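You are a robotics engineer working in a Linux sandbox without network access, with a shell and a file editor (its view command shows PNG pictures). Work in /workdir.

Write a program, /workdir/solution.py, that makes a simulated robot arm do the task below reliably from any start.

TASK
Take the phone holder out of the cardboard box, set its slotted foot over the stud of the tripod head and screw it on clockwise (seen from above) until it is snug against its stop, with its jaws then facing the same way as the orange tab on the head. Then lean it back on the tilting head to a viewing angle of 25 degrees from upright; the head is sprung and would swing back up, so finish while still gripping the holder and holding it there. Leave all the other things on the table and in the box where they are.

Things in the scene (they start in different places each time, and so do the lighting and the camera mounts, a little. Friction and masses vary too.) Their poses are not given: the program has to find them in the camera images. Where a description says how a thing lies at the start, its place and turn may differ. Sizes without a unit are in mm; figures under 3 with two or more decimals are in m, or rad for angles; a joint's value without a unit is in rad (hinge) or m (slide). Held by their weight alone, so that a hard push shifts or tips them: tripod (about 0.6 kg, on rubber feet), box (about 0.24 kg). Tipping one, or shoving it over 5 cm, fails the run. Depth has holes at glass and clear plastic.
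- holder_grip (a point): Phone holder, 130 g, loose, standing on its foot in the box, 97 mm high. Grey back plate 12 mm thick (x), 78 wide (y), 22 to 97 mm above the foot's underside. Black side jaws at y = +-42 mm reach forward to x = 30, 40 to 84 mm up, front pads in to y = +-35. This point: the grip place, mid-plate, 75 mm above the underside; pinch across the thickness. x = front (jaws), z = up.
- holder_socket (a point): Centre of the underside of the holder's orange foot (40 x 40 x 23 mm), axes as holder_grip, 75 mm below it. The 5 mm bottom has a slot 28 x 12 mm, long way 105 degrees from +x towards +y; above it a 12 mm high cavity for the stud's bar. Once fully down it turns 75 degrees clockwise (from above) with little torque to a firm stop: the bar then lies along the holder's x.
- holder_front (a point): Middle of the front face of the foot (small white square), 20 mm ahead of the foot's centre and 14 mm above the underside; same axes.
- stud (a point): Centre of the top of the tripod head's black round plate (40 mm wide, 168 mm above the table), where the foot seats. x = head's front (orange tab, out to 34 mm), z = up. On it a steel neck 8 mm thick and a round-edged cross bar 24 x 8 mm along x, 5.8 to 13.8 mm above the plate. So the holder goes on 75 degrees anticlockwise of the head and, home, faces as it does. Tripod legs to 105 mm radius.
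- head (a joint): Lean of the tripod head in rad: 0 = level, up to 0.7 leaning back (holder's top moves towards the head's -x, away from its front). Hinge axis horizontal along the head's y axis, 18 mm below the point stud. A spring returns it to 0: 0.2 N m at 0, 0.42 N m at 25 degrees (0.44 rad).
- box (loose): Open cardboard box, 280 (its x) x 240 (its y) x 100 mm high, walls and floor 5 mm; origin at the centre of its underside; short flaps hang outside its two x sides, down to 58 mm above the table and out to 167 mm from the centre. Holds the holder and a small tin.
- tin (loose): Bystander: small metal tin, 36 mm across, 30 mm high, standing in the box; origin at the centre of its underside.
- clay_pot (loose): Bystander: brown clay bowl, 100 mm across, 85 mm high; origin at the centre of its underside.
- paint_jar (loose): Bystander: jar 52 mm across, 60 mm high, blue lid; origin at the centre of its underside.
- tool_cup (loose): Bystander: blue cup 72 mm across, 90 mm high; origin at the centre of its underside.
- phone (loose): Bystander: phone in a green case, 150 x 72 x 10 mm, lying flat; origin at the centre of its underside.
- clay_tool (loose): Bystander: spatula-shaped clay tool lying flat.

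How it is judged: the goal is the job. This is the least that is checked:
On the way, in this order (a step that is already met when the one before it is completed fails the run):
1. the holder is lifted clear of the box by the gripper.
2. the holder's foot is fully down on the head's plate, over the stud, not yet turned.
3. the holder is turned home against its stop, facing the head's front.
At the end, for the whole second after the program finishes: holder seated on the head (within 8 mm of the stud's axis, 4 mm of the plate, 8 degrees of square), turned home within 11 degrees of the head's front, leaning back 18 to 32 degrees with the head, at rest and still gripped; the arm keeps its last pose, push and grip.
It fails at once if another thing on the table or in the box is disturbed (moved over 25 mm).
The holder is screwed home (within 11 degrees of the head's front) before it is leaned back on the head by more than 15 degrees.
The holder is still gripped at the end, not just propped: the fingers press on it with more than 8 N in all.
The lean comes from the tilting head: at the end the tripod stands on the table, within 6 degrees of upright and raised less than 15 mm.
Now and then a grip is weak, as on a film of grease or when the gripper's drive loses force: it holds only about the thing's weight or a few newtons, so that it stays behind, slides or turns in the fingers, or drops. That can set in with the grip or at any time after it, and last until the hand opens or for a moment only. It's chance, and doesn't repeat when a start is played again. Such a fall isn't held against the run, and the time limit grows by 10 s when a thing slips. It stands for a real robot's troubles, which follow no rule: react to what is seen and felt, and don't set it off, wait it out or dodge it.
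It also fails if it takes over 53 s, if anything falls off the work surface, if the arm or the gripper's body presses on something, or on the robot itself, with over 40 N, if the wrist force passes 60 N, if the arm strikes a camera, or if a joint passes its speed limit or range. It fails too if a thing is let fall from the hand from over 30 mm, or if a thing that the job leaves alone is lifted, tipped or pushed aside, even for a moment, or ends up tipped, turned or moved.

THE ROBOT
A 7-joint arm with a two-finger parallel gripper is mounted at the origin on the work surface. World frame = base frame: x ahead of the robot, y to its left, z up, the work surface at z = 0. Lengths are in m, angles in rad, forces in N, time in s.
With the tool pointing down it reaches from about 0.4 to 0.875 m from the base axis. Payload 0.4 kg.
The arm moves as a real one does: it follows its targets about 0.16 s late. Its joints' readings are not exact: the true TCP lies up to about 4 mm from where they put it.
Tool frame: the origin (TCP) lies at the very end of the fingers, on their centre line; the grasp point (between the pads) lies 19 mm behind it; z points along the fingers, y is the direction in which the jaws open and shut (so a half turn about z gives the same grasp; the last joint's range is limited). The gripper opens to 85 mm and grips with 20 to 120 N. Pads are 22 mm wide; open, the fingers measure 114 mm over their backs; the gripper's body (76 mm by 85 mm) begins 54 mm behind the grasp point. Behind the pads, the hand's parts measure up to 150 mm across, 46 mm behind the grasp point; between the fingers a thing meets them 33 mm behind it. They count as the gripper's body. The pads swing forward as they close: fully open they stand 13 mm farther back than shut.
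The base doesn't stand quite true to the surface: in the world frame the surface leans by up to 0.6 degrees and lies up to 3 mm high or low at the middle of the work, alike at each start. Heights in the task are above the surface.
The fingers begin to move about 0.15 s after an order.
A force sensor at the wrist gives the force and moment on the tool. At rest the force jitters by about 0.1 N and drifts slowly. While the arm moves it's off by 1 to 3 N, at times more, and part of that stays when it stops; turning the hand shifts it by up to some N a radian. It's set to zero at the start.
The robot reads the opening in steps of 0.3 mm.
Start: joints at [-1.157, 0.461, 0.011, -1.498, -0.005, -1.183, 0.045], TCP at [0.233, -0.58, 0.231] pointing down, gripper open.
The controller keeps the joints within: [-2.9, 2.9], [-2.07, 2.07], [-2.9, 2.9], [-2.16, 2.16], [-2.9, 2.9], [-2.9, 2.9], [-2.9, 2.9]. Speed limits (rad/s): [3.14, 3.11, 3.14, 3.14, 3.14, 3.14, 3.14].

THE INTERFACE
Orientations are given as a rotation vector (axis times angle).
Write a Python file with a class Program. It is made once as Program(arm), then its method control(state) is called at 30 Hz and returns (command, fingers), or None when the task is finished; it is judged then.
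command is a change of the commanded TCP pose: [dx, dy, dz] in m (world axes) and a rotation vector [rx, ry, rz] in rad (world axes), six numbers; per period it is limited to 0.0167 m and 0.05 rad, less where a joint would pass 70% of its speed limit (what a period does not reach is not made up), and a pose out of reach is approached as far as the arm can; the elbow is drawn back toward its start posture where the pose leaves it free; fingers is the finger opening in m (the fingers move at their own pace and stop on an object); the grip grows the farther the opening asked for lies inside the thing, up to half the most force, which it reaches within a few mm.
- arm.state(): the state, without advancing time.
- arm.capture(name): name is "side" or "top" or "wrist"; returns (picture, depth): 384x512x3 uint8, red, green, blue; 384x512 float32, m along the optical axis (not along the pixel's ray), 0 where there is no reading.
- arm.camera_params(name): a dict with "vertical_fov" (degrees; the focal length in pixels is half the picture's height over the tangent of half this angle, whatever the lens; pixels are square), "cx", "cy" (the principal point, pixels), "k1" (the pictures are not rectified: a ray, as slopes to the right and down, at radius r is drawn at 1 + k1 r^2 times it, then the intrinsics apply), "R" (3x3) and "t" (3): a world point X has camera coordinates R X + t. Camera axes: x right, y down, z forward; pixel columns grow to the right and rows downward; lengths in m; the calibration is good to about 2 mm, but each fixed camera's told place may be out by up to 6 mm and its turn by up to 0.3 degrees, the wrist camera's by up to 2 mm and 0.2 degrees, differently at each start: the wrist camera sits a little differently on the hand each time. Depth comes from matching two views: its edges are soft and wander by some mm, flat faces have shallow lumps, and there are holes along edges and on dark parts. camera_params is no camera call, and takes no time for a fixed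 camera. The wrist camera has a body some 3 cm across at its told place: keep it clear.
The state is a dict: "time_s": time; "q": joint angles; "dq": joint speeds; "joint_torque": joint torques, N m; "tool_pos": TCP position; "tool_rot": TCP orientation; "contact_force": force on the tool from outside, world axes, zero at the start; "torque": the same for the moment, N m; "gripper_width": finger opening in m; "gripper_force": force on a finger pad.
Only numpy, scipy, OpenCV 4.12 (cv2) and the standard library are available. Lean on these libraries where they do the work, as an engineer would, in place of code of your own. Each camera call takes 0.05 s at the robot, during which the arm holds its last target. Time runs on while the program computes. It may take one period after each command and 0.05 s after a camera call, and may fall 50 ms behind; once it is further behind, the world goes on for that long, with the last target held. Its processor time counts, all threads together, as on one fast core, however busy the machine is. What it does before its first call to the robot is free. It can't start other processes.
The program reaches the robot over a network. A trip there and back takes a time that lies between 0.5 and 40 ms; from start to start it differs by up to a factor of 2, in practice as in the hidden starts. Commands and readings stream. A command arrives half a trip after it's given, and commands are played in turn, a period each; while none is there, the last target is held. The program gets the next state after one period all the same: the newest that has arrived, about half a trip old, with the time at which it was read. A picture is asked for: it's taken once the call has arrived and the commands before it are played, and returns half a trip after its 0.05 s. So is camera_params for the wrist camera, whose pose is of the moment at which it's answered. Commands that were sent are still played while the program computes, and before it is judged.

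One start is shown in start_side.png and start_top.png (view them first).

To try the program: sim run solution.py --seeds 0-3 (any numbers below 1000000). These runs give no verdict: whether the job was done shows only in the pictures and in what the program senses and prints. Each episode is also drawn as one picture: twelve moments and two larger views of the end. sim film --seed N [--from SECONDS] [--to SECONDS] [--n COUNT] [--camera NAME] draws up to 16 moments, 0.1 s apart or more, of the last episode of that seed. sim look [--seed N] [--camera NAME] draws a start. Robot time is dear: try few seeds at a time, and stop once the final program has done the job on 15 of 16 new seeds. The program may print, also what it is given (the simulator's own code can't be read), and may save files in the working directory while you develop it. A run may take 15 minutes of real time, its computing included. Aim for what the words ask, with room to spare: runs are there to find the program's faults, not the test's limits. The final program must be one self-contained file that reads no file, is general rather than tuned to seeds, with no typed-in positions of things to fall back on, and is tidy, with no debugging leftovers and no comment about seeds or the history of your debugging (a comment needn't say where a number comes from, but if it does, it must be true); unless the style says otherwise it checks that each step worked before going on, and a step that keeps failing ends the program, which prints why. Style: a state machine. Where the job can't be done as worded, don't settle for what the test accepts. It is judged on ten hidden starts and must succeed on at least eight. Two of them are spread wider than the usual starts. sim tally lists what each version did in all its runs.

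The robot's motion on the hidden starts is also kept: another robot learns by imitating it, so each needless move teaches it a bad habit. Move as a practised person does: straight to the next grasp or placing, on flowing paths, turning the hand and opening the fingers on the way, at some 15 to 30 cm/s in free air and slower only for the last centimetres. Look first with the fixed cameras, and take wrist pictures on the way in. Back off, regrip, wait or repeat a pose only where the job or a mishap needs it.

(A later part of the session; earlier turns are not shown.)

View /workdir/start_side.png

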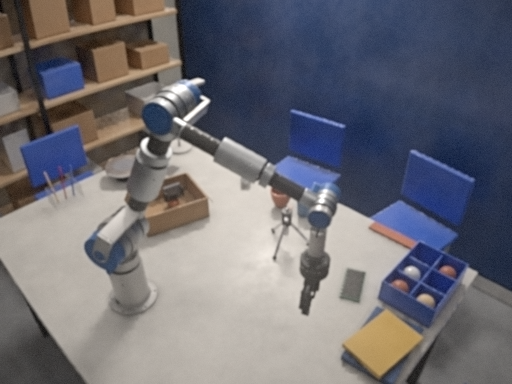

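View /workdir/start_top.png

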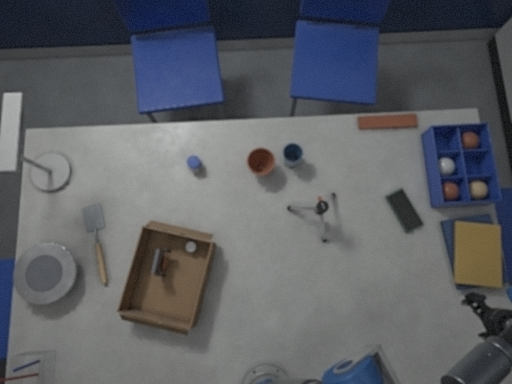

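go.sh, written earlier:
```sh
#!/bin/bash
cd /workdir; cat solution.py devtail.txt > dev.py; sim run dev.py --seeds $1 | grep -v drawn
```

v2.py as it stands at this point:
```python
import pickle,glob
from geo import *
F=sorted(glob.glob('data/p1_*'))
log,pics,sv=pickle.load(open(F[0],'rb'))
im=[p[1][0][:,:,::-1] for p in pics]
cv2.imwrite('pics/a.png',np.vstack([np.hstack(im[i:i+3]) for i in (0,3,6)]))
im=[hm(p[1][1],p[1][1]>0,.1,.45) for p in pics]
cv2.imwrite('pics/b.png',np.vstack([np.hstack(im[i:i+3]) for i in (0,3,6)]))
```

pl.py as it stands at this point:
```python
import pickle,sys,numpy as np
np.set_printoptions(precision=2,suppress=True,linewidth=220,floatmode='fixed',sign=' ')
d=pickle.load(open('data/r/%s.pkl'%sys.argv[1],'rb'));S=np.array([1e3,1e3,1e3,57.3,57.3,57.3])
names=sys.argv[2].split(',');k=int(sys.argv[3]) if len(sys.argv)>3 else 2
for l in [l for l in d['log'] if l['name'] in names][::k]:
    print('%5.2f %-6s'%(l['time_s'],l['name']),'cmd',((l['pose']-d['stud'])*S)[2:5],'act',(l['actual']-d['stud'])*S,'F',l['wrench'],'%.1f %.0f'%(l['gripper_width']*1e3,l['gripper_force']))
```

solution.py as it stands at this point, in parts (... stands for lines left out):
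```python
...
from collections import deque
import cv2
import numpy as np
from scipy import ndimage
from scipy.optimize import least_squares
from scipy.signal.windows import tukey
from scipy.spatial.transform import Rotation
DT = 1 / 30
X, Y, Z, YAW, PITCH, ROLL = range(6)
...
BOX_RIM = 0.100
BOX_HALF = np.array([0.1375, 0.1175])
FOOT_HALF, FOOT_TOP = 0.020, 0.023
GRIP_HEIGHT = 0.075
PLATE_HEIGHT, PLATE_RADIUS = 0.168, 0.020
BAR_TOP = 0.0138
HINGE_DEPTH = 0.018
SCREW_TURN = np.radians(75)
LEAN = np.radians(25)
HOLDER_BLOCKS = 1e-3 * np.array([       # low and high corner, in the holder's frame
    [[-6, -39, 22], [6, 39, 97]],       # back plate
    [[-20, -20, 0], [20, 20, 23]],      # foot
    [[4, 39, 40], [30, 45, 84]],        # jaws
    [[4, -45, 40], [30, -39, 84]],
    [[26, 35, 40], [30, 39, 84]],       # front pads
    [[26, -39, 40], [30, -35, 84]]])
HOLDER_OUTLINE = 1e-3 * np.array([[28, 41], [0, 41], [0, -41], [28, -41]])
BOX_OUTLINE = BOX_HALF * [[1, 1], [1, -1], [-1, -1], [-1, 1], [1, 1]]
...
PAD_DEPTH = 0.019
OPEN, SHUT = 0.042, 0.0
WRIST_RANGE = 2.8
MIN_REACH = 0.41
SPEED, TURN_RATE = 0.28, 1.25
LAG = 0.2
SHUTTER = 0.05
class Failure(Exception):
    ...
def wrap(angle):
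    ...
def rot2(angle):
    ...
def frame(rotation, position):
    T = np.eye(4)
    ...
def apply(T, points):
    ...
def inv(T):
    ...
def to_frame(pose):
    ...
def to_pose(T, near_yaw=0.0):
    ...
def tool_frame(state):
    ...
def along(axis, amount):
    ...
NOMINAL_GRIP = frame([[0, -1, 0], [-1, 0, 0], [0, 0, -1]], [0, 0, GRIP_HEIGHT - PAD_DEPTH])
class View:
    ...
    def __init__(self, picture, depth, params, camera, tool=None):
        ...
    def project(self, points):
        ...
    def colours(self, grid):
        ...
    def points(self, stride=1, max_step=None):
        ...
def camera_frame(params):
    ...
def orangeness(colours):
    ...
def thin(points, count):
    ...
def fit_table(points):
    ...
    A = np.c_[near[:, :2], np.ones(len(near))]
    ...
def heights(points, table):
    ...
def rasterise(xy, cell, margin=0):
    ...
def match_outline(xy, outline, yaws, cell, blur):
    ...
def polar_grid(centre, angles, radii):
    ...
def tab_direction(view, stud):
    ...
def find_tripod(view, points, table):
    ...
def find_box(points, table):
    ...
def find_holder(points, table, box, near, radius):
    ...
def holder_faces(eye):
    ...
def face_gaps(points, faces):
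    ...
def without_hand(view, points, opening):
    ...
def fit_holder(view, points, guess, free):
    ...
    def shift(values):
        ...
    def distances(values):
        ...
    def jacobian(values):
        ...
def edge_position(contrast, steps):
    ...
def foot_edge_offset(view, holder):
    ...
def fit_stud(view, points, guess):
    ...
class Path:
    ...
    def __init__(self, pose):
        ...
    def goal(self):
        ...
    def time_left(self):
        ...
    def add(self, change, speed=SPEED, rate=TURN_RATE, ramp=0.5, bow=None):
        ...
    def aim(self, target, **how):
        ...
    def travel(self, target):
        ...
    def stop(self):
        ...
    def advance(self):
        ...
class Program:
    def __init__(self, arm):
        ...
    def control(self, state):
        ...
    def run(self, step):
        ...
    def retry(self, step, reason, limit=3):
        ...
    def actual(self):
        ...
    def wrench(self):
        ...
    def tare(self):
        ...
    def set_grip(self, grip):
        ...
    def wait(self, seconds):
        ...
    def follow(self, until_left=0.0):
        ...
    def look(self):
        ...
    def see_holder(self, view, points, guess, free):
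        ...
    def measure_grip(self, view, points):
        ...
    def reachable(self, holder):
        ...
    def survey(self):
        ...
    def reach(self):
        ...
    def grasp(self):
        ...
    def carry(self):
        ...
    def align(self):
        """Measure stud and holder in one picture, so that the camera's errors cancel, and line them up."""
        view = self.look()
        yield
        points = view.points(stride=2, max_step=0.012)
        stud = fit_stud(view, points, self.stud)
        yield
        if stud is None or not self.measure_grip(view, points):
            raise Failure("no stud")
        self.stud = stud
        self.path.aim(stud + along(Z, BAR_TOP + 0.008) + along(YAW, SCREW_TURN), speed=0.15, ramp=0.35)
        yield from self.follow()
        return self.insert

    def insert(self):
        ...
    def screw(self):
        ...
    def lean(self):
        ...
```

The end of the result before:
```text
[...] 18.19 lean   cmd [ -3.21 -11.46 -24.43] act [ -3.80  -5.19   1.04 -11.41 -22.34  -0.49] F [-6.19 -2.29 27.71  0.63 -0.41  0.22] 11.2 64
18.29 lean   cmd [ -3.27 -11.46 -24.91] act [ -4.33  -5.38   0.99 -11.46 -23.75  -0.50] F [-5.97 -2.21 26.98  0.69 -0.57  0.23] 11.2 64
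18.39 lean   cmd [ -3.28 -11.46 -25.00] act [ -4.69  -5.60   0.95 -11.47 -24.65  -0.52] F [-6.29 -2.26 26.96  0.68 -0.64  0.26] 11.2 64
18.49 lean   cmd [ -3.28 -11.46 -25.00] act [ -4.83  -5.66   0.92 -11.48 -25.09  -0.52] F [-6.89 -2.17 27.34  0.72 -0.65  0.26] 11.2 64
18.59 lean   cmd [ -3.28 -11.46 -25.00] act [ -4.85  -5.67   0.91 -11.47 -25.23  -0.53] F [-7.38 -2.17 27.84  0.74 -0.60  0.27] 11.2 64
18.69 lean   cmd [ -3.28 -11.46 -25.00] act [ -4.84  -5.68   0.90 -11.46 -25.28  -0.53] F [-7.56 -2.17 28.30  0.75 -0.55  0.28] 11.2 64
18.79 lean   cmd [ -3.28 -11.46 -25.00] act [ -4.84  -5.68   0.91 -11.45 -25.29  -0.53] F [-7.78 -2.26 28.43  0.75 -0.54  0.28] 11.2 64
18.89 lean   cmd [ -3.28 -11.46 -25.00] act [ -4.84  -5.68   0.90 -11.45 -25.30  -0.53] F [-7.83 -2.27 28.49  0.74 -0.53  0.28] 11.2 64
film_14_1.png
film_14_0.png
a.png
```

```bash
cd /workdir; cat > sp.py <<'E'
import pickle,sys,numpy as np,cv2
rows=[]
for k in sys.argv[1:]:
    d=pickle.load(open('data/r/%s.pkl'%k,'rb'));w=[p for p in d['pics'] if p['cam']=='wrist'][-4:]
    rows.append(np.hstack([p['im'][:,56:456,::-1] for p in w]))
cv2.imwrite('pics/a.png',np.vstack(rows))
E
python3 sp.py 517_+149 547_-198
```

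View /workdir/pics/a.png

View /workdir/pics/film_14_1.png

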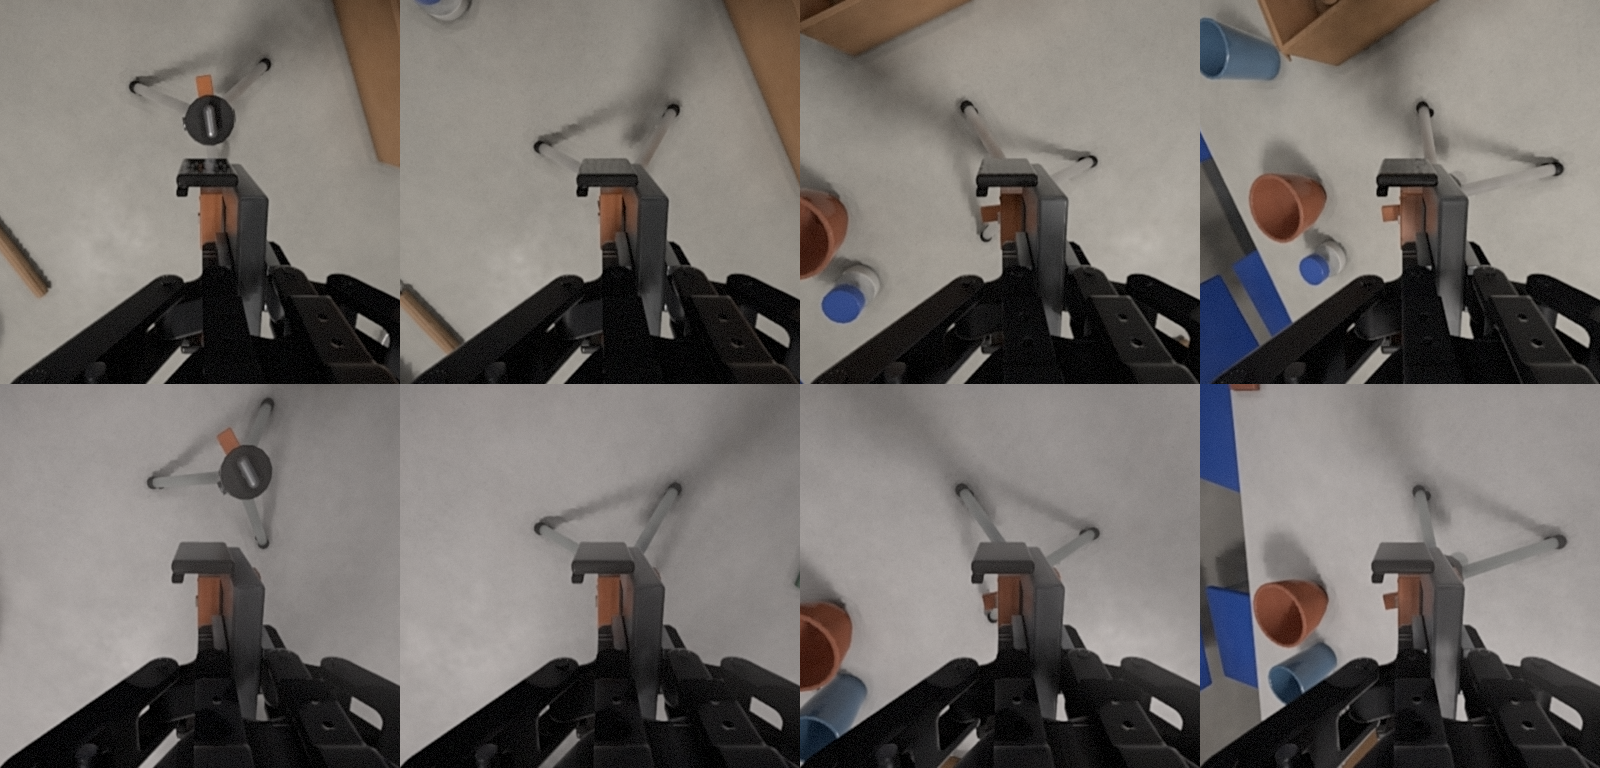

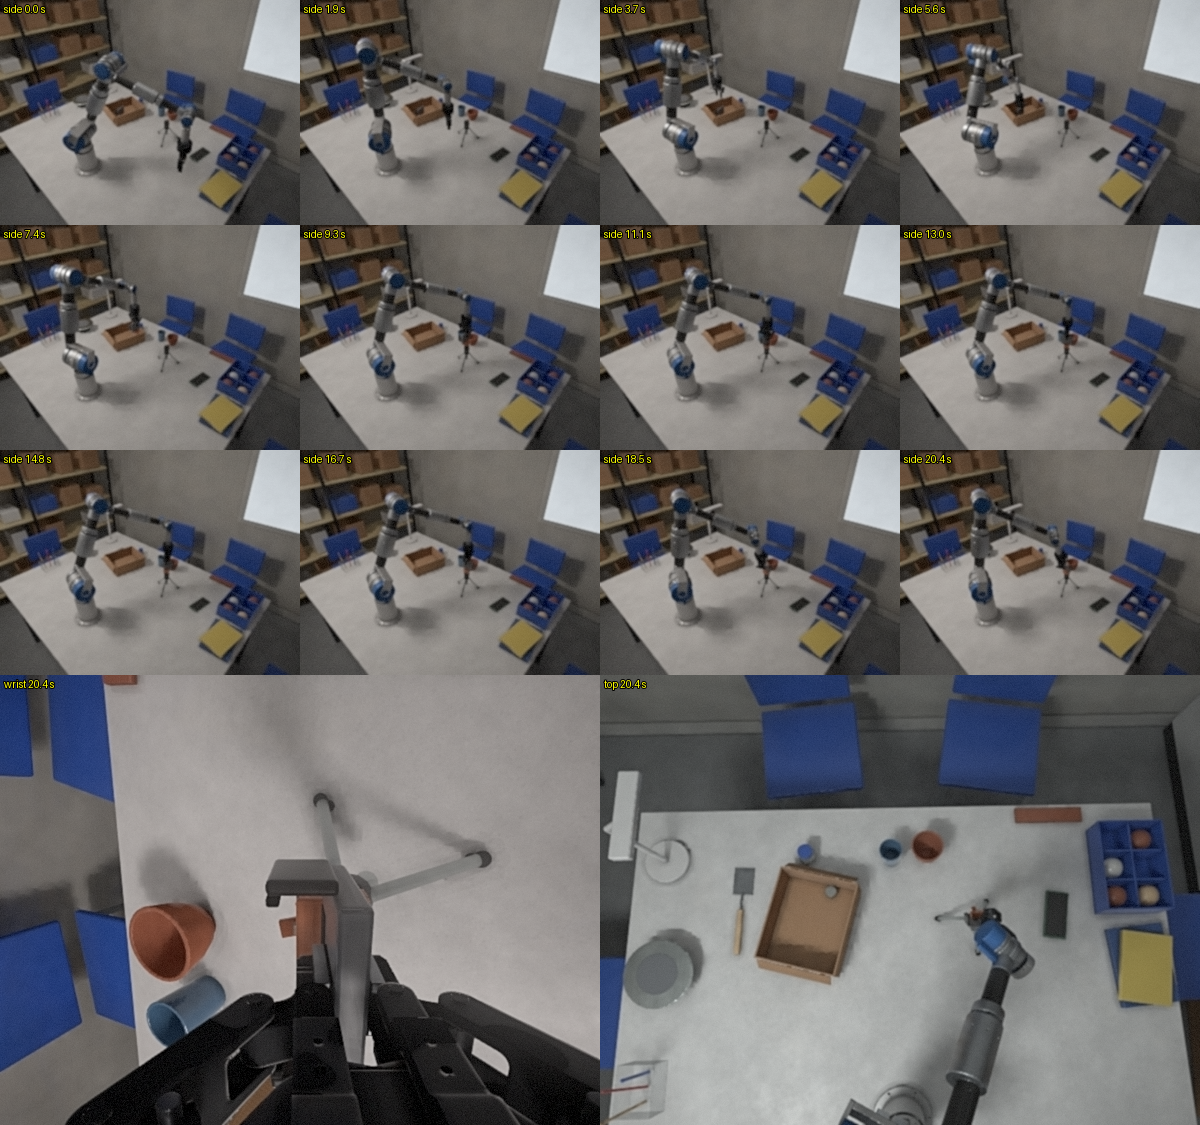

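```bash
cd /workdir; cat > an.py <<'E'
import pickle,sys
from solution import *
np.set_printoptions(precision=2,suppress=True,linewidth=200)
S=np.array([1e3,1e3,1e3,57.3,57.3,57.3])
def mkview(d,p,sh=.05):
    b,a=p['before'],p['after'];share=np.clip(1-sh/max(a['time_s']-b['time_s'],sh,1e-3),0,1)
    s=tool_frame(b);m=inv(s)@tool_frame(a);tool=s@frame((Rotation.from_matrix(m[:3,:3])**share).as_matrix(),share*m[:3,3])
    return View(p['im'],p['dep'],d['lens'],tool@d['mount'],tool)
def ortho(v,T,z,half,n=400):
    x,y=np.meshgrid(np.linspace(half,-half,n),np.linspace(half,-half,n),indexing='ij')
    o=v.colours(apply(T,np.dstack([x,y,x*0+z]))).clip(0,255).astype(np.uint8)[:,:,::-1].copy()
    cv2.line(o,(n//2,0),(n//2,n),(0,255,0));cv2.line(o,(0,n//2),(n,n//2),(0,255,0));return o
if __name__=='__main__':
  rows=[]
  for k in sys.argv[1:]:
    d=pickle.load(open('data/r/%s.pkl'%k,'rb'));w=[p for p in d['pics'] if p['cam']=='wrist'][-4:];r=[];r2=[]
    for i,p in enumerate(w):
        v=mkview(d,p);P=v.points(1,.012);Q=without_hand(v,P,.011)
        T,sh=fit_holder(v,Q,v.tool@d['grip'],[X,Y,Z,ROLL]);T6,_=fit_holder(v,Q,T,[0,1,2,3,4,5])
        print(k,p['step'],to_pose(inv(NOMINAL_GRIP)@inv(v.tool)@T)*S,sh,to_pose(inv(T)@T6)*S,'edge %.2f'%(foot_edge_offset(v,T)*1e3))
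        H=to_frame(d['stud']) if i==0 else T
        L=apply(inv(H),P);m=(abs(L[:,0]-.028)<.004)&(abs(L[:,1])<.006)&(abs(L[:,2])<.02)
        if m.any():print('   tab z',np.median(L[m,2])*1e3)
        r.append(ortho(v,H,-.004,.045));r2.append(ortho(v,to_frame(d['stud']),-.160,.13))
    rows+=[np.hstack(r),np.hstack(r2)]
  cv2.imwrite('pics/a.png',np.vstack(rows))
E
python3 an.py 517_+149 547_-198
```

View /workdir/pics/a.png

```text
517_+149 align [-2.3   0.08 -1.07  0.    0.    0.84] 0.9952153110047847 [ 3.01 -0.04 -0.17  0.14 -1.87 -0.04] edge 0.65
   tab z -2.0726520331652565
517_+149 insert [-2.14 -0.1  -1.03  0.    0.    0.67] 0.997624703087886 [ 1.54 -0.07 -0.11  0.17 -1.01 -0.03] edge 1.16
517_+149 screw [-2.18  0.03 -1.01  0.    0.    0.75] 0.9976133651551312 [ 1.12 -0.2  -0.11  0.82 -1.02 -0.06] edge 0.29
   tab z -1.8247725577633238
517_+149 lean [-2.22 -0.09 -1.15  0.    0.    0.71] 0.9928400954653938 [ 1.23 -0.25 -0.12  1.16 -1.08 -0.06] edge 0.72
   tab z -4.349668959921961
547_-198 align [-0.52 -2.24 -0.22  0.    0.   -1.2 ] 0.9929906542056075 [-0.33 -0.03  0.02 -0.11  0.2  -0.04] edge 0.51
   tab z -1.8644955901890303
547_-198 insert [-0.29 -1.82 -0.1   0.    0.   -0.87] 1.0 [ 0.44  0.06 -0.01 -0.22 -0.19  0.02] edge 0.15
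547_-198 screw [-0.2  -1.88 -0.05  0.    0.   -0.95] 0.9952941176470588 [ 0.39  0.04 -0.02 -0.04 -0.22  0.02] edge -0.11
   tab z -2.194247128484844
547_-198 lean [-0.32 -1.66 -0.08  0.    0.   -0.74] 1.0 [-0.04 -0.03 -0.    0.11 -0.01 -0.01] edge 0.18
   tab z -4.093898220227529
```

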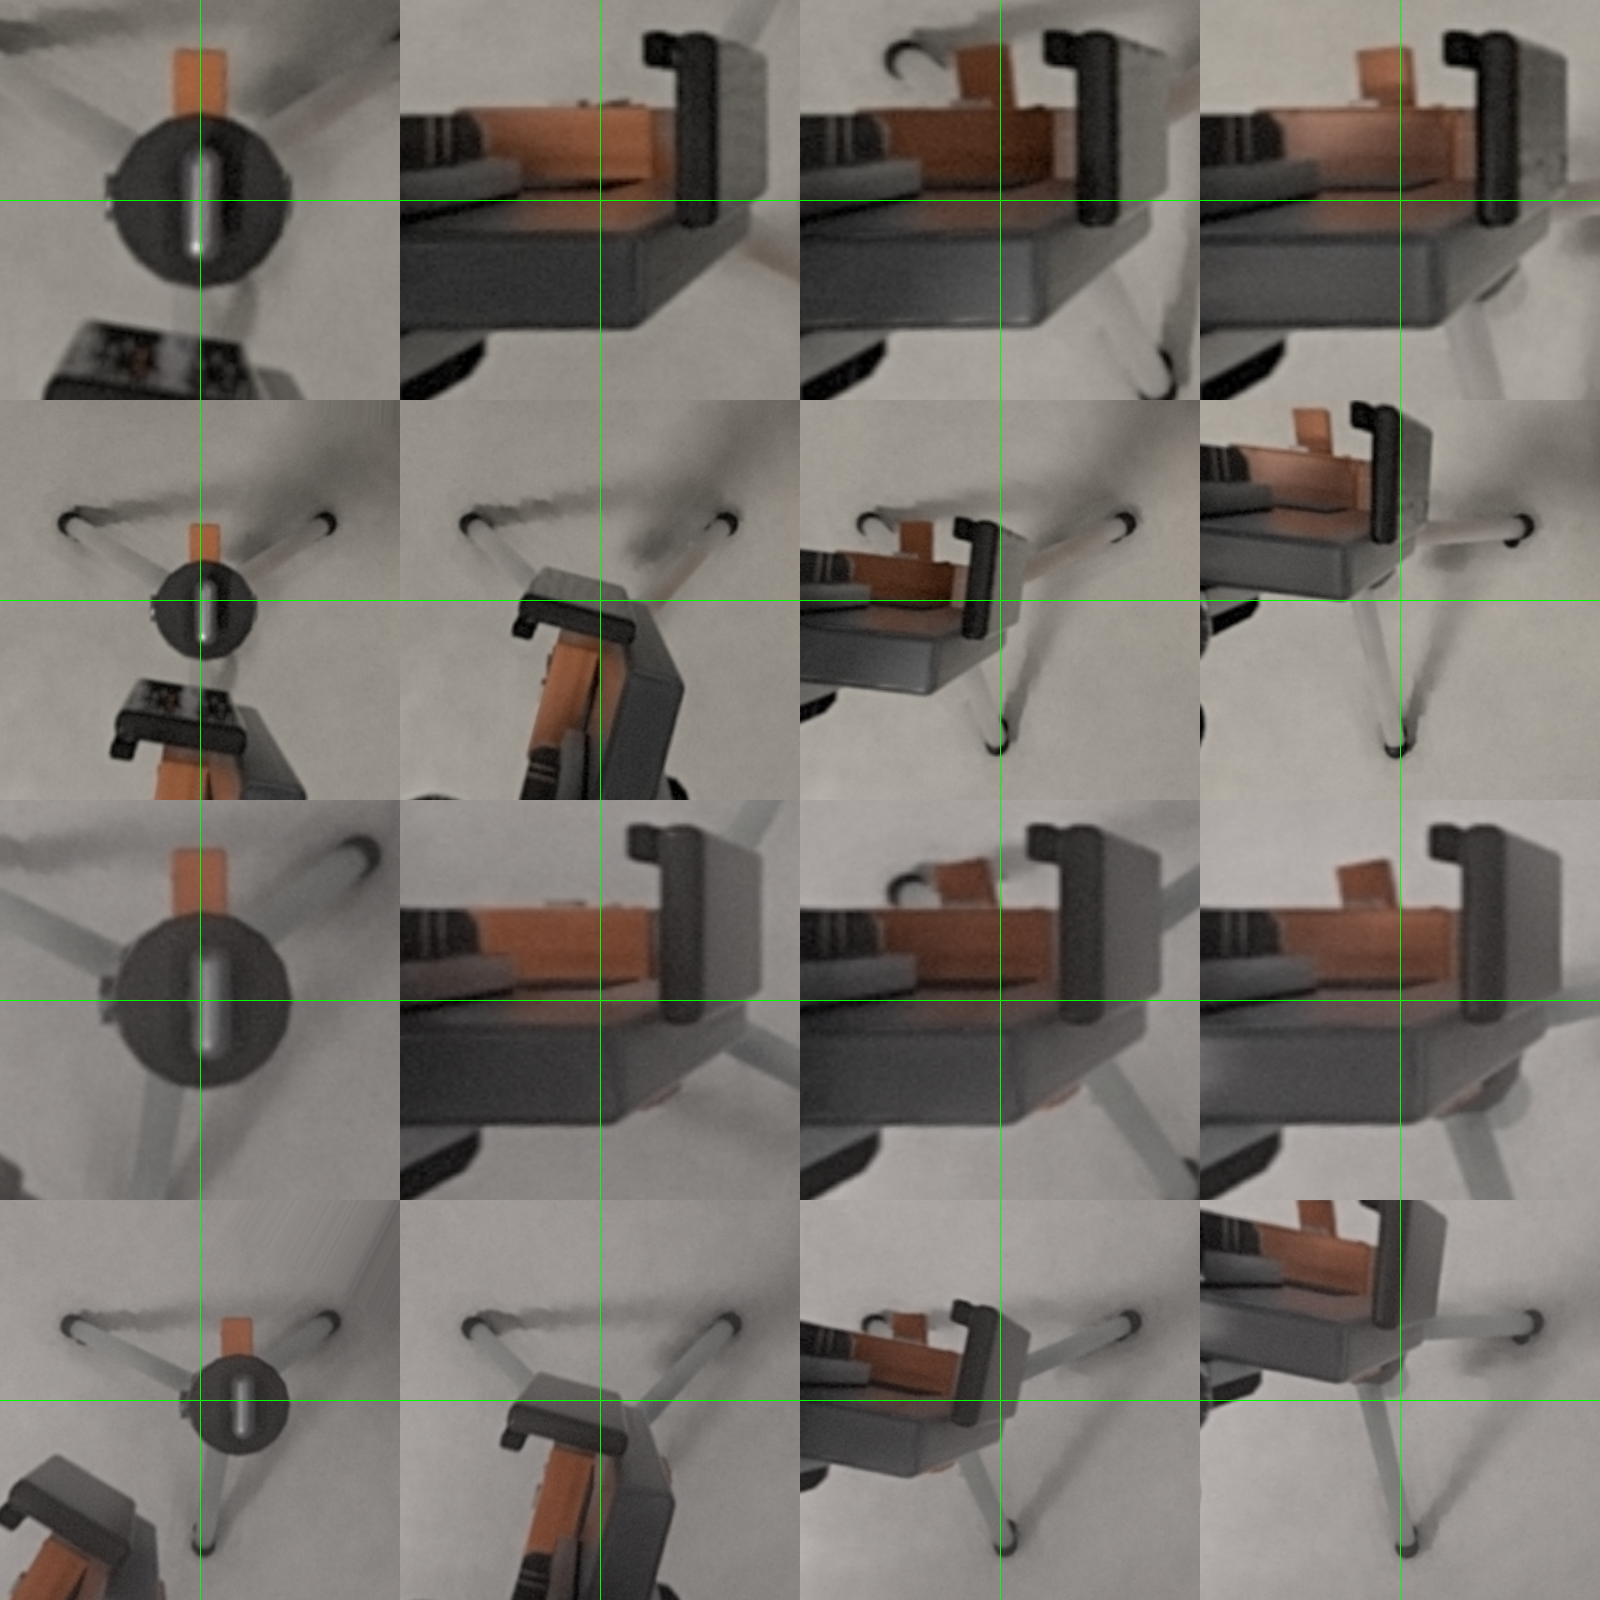

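```bash
cd /workdir; python3 - <<'E'
s=open('solution.py').read()
i=s.index("        self.path.aim(stud + along(Z, BAR_TOP + 0.008)")
s=s[:i]+'''        self.path.aim(stud + along(Z, BAR_TOP + 0.018) + along(YAW, SCREW_TURN), speed=0.15, ramp=0.35)
        yield from self.follow(0.2)
        return self.insert

    def press(self, force):
        """Give way or advance along the holder's axis, so as to press on the head with this force."""
        axis = to_frame(self.path.pose)[:3, Z]
        self.path.pose[:3] += axis * DT * np.clip(0.00025 * (self.wrench[:3] @ axis - force), -0.004, 0.008)

    def insert(self):
        """Lower the foot over the stud until it rests on the plate."""
        self.path.add(along(Z, self.stud[Z] + 0.001 - self.path.goal[Z]), speed=0.03, ramp=0.3)
        for tick in range(150):
            if tick <= 16:
                self.tare()
            if self.wrench[Z] > 2:
                break
            if not self.path.time_left:
                self.path.pose[Z] -= DT * 0.004
            yield
        for _ in range(6):
            self.press(3)
            yield
        self.look()
        return self.screw

    def screw(self):
        """Turn clockwise until the stop is felt."""
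        self.zero[5] = self.wrenches[-1][5]
        self.path.add(along(YAW, -SCREW_TURN + 0.15), rate=0.9, ramp=0.35)
        while self.path.time_left > 0.1:
            self.press(3)
            yield
        for k in range(115):
            self.path.pose[YAW] -= 0.1 * DT
            self.press(3)
            if k == 50:
                self.look()
            if self.wrench[5] > 0.35:
                break
            yield
        yield from self.wait(0.3)
        self.look()
        return None
'''
open('solution.py','w').write(s)
E
sed -i "s/((l\['pose'\]-d\['stud'\])\*S)\[2:5\]/((l['pose']-d['stud'])*S)[:4].round(1)/" pl.py
./go.sh 0-3
cat > plot.py <<'E'
import pickle,sys,numpy as np,cv2
def panel(xs,ys,xr,yr,title,gx,gy,W=520,H=290):
    I=np.full((H,W,3),255,np.uint8);fx=lambda x:((np.array(x)-xr[0])/(xr[1]-xr[0])*W).astype(int);fy=lambda y:(H-(np.array(y)-yr[0])/(yr[1]-yr[0])*H).astype(int)
    for x in np.arange(np.ceil(min(xr)/gx),max(xr)/gx)*gx: cv2.line(I,(int(fx(x)),0),(int(fx(x)),H),(220,)*3);cv2.putText(I,'%g'%round(x,3),(int(fx(x)),H-3),0,.35,(0,0,0))
    for y in np.arange(np.ceil(yr[0]/gy),yr[1]/gy)*gy: cv2.line(I,(0,int(fy(y))),(W,int(fy(y))),(220,)*3 if abs(y)>1e-9 else (120,)*3);cv2.putText(I,'%g'%round(y,3),(0,int(fy(y))),0,.35,(0,0,0))
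    for y,c in zip(ys,[(0,0,255),(0,160,0),(255,0,0),(0,0,0),(200,0,200)]): cv2.polylines(I,[np.c_[fx(xs),fy(y)].astype(np.int32)],False,c,1,cv2.LINE_AA)
    cv2.putText(I,title,(40,14),0,.45,(0,0,0));return I
if __name__=='__main__':
  rows=[]
  for k in sys.argv[1:]:
    d=pickle.load(open('data/r/%s.pkl'%k,'rb'));L=[l for l in d['log'] if l['name'] in('insert','screw','lean','tighten')]
    t=np.array([l['time_s'] for l in L]);t-=t[0];A=np.array([l['actual']-d['stud'] for l in L]);W=np.array([l['wrench'] for l in L]);m=np.array([l['name'] in('screw','tighten') for l in L])
    a=d['stud'][3];R=np.array([[np.cos(a),-np.sin(a)],[np.sin(a),np.cos(a)]]);A[:,:2]=A[:,:2]@R;W[:,:2]=W[:,:2]@R
    rows.append(np.hstack([panel(t,[*(A[:,:3].T*1e3),A[:,3]*5.73,A[:,4]*5.73],(0,9),(-8,16),k+' xyz mm yaw/10 pitch/10',1,2),panel(t,W[:,:3].T,(0,9),(-6,14),'F',1,2),panel(A[m,3]*57.3,[W[m,5]],(25,-15),(-.05,.45),'Tz vs yaw',5,.05)]))
  cv2.imwrite('pics/b.png',np.vstack(rows))
E
K=$(ls -t data/r | head -4 | sed 's/.pkl//'); python3 plot.py $K; sed -i 's/rows+=\[np.hstack(r),np.hstack(r2)\]/rows+=[np.hstack(r)]/' an.py; python3 an.py $K
```

View /workdir/pics/b.png

View /workdir/pics/a.png

```text
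seed 0: ran (17.31 s, 0.12 s of it while the program computed)
  peaks (forces smoothed over 0.04 s; joint_speed as a share of its limit): {'wrist_N': 7.4, 'joint_speed': 0.53}
  printed:
    517_+149 survey@0.0 reach@0.0 grasp@2.5 carry@4.0 align@7.2 insert@7.9 screw@10.0
    stud [ 0.5153  0.1536  0.1685 -0.3232  0.      0.    ] grip [-1.6 -0.  -1.1  0.   0.   0.8]
seed 1: ran (18.6 s, 0.12 s of it while the program computed)
  peaks (forces smoothed over 0.04 s; joint_speed as a share of its limit): {'wrist_N': 13.9, 'joint_speed': 0.26}
  printed:
    547_-198 survey@0.0 reach@0.0 grasp@4.1 carry@5.6 align@8.4 insert@9.2 screw@11.3
    stud [ 0.5596 -0.2132  0.167   0.3111  0.      0.    ] grip [-0.2 -2.2 -0.1  0.   0.  -1. ]
seed 2: ran (18.34 s, 0.12 s of it while the program computed)
  peaks (forces smoothed over 0.04 s; joint_speed as a share of its limit): {'wrist_N': 11.58, 'joint_speed': 0.49}
  printed:
    541_+194 survey@0.0 reach@0.0 grasp@3.4 carry@4.8 align@8.1 insert@8.8 screw@11.1
    stud [ 0.5412  0.1947  0.1678 -0.2797  0.      0.    ] grip [-1.7  0.3 -0.2  0.   0.   0.4]
seed 3: ran (19.03 s, 0.12 s of it while the program computed)
  peaks (forces smoothed over 0.04 s; joint_speed as a share of its limit): {'wrist_N': 3.04, 'joint_speed': 0.27}
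  printed:
    503_-138 survey@0.0 reach@0.0 grasp@4.1 carry@5.6 align@9.2 insert@9.9 screw@11.8
    stud [ 0.5081 -0.1395  0.167   0.0634  0.      0.    ] grip [-1.4 -0.7  0.2  0.   0.   0.4]
4 run
503_-138 align [-1.67 -0.46  0.26  0.    0.    0.51] 0.9950738916256158 [ 0.68 -0.12 -0.07  0.48 -0.61 -0.02] edge 0.29
   tab z -1.6803456525083527
503_-138 insert [-1.55 -0.52  1.15  0.    0.   -0.01] 0.9975786924939467 [ 0.82 -0.1  -0.06  0.32 -0.57 -0.03] edge 0.29
503_-138 screw [-1.45 -1.22  2.41  0.    0.   -0.64] 0.9953703703703703 [ 0.94  0.07 -0.04  0.   -0.58  0.06] edge -0.23
   tab z -2.847844420981488
503_-138 screw [-1.45 -2.58  2.59  0.    0.   -1.37] 0.9975186104218362 [ 0.44 -0.05 -0.04  0.19 -0.33 -0.02] edge -0.15
   tab z -2.437236164231957
547_-198 align [-0.39 -1.82 -0.01  0.    0.   -0.74] 0.9976689976689976 [-0.11 -0.03  0.    0.1   0.04 -0.01] edge 0.17
   tab z -2.21033768448034
547_-198 insert [-0.36 -2.3  -0.12  0.    0.   -1.12] 0.9976798143851509 [ 0.63  0.03 -0.03  0.01 -0.44  0.02] edge 0.59
547_-198 screw [-0.44 -2.25 -0.24  0.    0.   -1.07] 0.9953810623556582 [ 0.72  0.07 -0.03 -0.15 -0.39  0.03] edge 0.41
   tab z -2.6956172672082666
547_-198 screw [-0.79 -2.3  -0.21  0.    0.   -1.1 ] 0.9976359338061466 [-0.05 -0.02 -0.    0.07  0.01 -0.01] edge 0.39
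   tab z -2.484361184631495
541_+194 align [-1.86  0.22 -0.21  0.    0.    0.43] 1.0 [ 0.44  0.1  -0.   -0.18 -0.21  0.04] edge 0.16
   tab z -1.8275403178967808
541_+194 insert [-1.67  0.52 -0.09  0.    0.    0.69] 0.9976851851851852 [ 1.26 -0.   -0.08  0.19 -0.83  0.02] edge 0.15
541_+194 screw [-2.01  0.35 -0.2   0.    0.    0.57] 0.9976635514018691 [ 0.19 -0.02 -0.01  0.13 -0.2  -0.  ] edge 0.44
   tab z -2.6361324909419532
541_+194 screw [-1.83  0.07 -0.25  0.    0.    0.42] 1.0 [ 0.69  0.01 -0.04  0.03 -0.45  0.01] edge 0.08
   tab z -2.0108495244766935
517_+149 align [-2.3   0.08 -1.07  0.    0.    0.84] 0.9952153110047847 [ 3.01 -0.04 -0.17  0.14 -1.87 -0.04] edge 0.65
   tab z -2.0726520331652565
517_+149 insert [-2.21 -0.03 -1.14  0.    0.    0.71] 0.9976019184652278 [ 1.06 -0.16 -0.1   0.7  -0.86 -0.03] edge 1.19
517_+149 screw [-2.39  0.3  -1.03  0.    0.    0.9 ] 0.9952038369304557 [ 2.15 -0.25 -0.17  0.78 -1.51 -0.11] edge 0.54
   tab z -1.8145289184459261
517_+149 screw [-2.01 -0.06 -1.15  0.    0.    0.66] 0.9975786924939467 [ 1.66  0.01 -0.09  0.37 -1.12  0.05] edge 0.15
   tab z -3.1303448774427647
```

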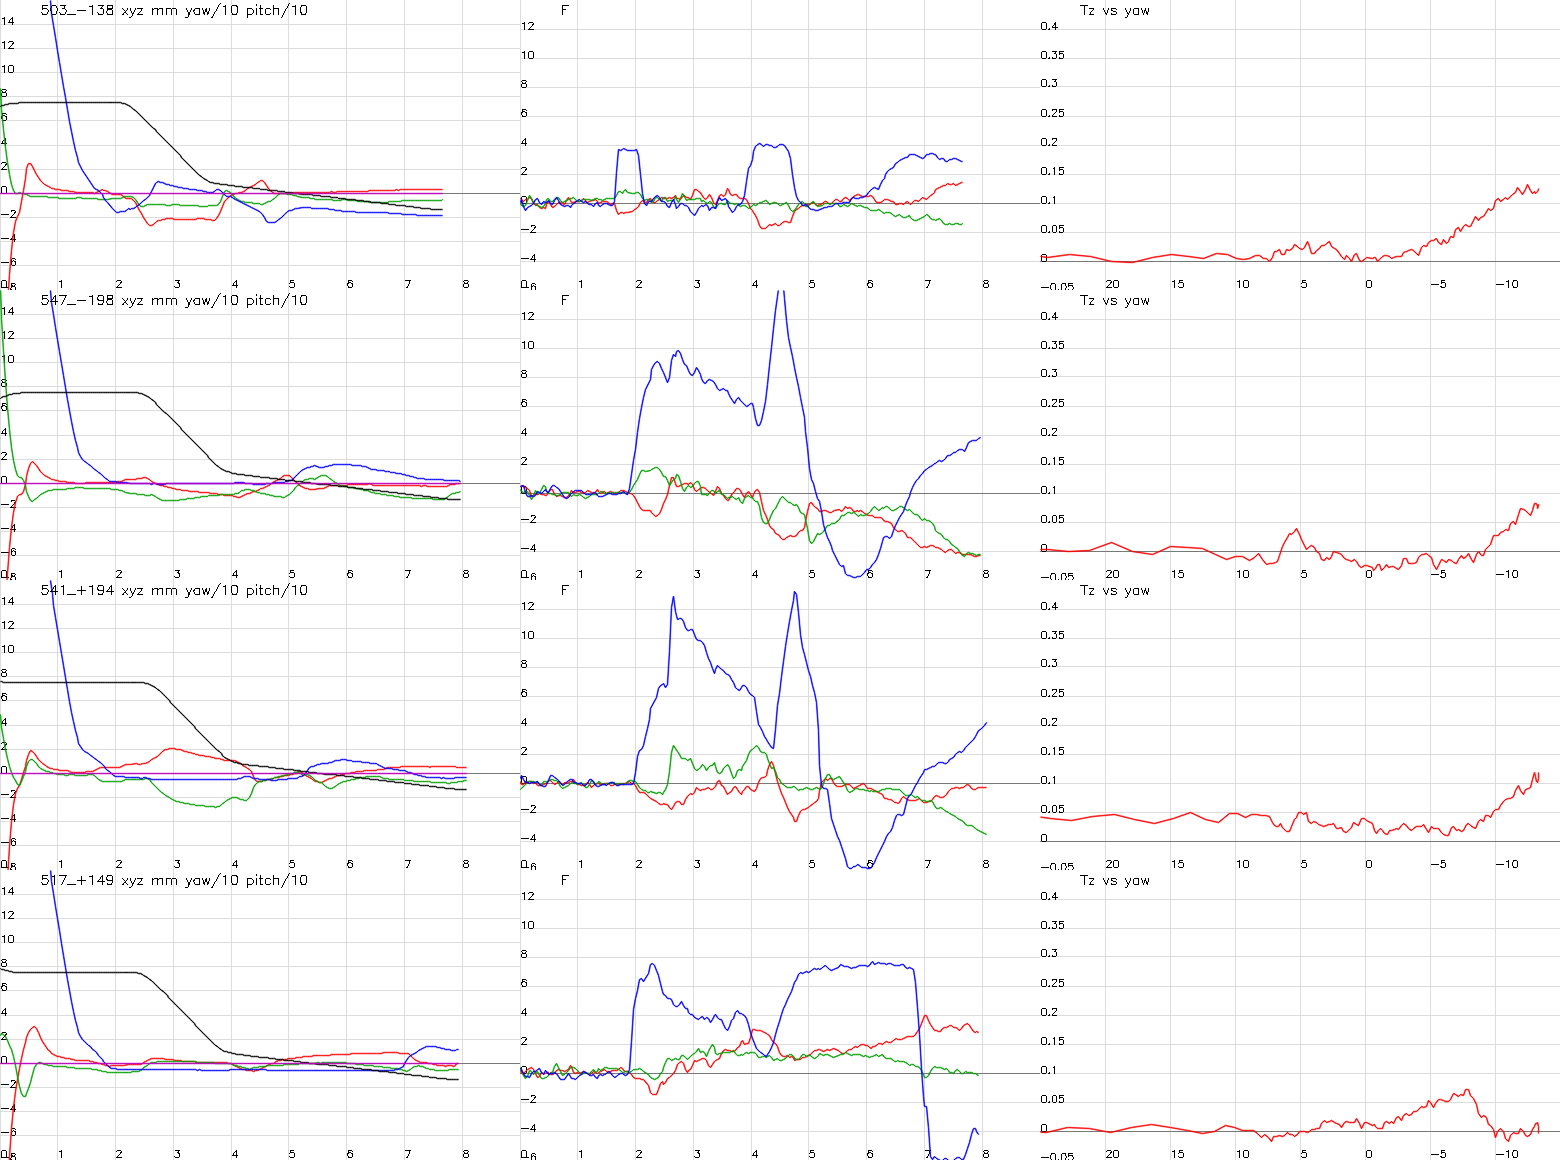

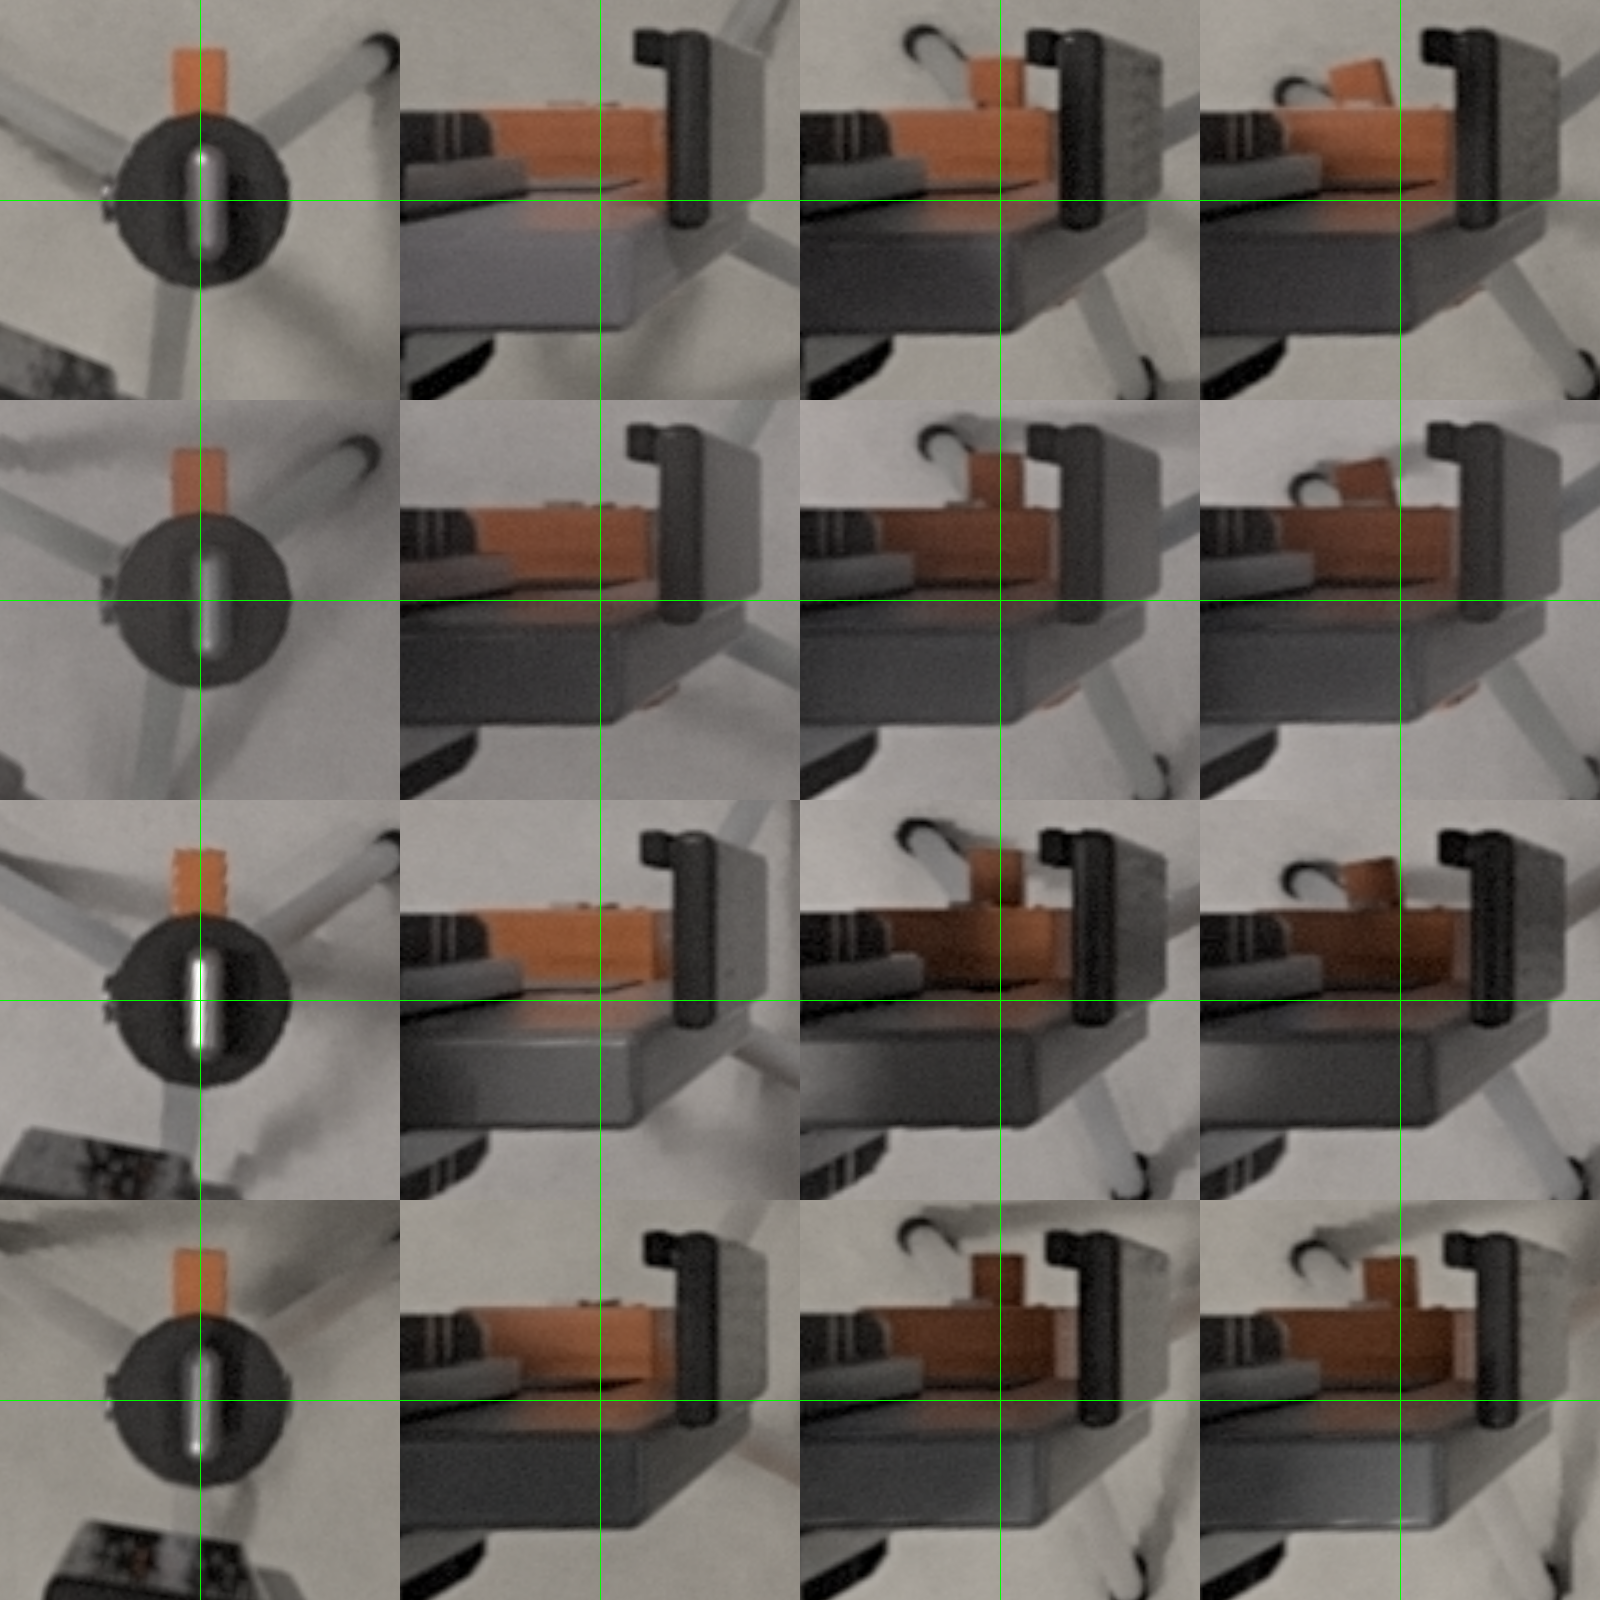

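```bash
cd /workdir; cat > plot2.py <<'E'
from plot import *
rows=[]
for k in sys.argv[1:]:
    d=pickle.load(open('data/r/%s.pkl'%k,'rb'));L=[l for l in d['log'] if l['name'] in('insert','screw','lean','tighten','hold')]
    t=np.array([l['time_s'] for l in L]);t-=t[0];A=np.array([l['actual']-d['stud'] for l in L]);C=np.array([l['pose']-d['stud'] for l in L]);W=np.array([l['wrench'] for l in L]);Q=np.array([l['q'] for l in L]);Q=(Q-Q[60])*1e3
    rows.append(np.hstack([panel(t,[C[:,2]*1e3,A[:,2]*1e3,W[:,2]/4,A[:,3]*5.73/2],(1,9),(-3,4),k+' cmd z, act z, Fz/4',1,1,W=800),panel(t,Q[:,[0,1,2,3,5]].T,(0,9),(-30,30),'q1 q2 q3 q4 q6 mrad',1,5,W=800)]))
cv2.imwrite('pics/b.png',np.vstack(rows))
E
python3 plot2.py $(ls -t data/r | head -4 | sed 's/.pkl//')
```

View /workdir/pics/b.png

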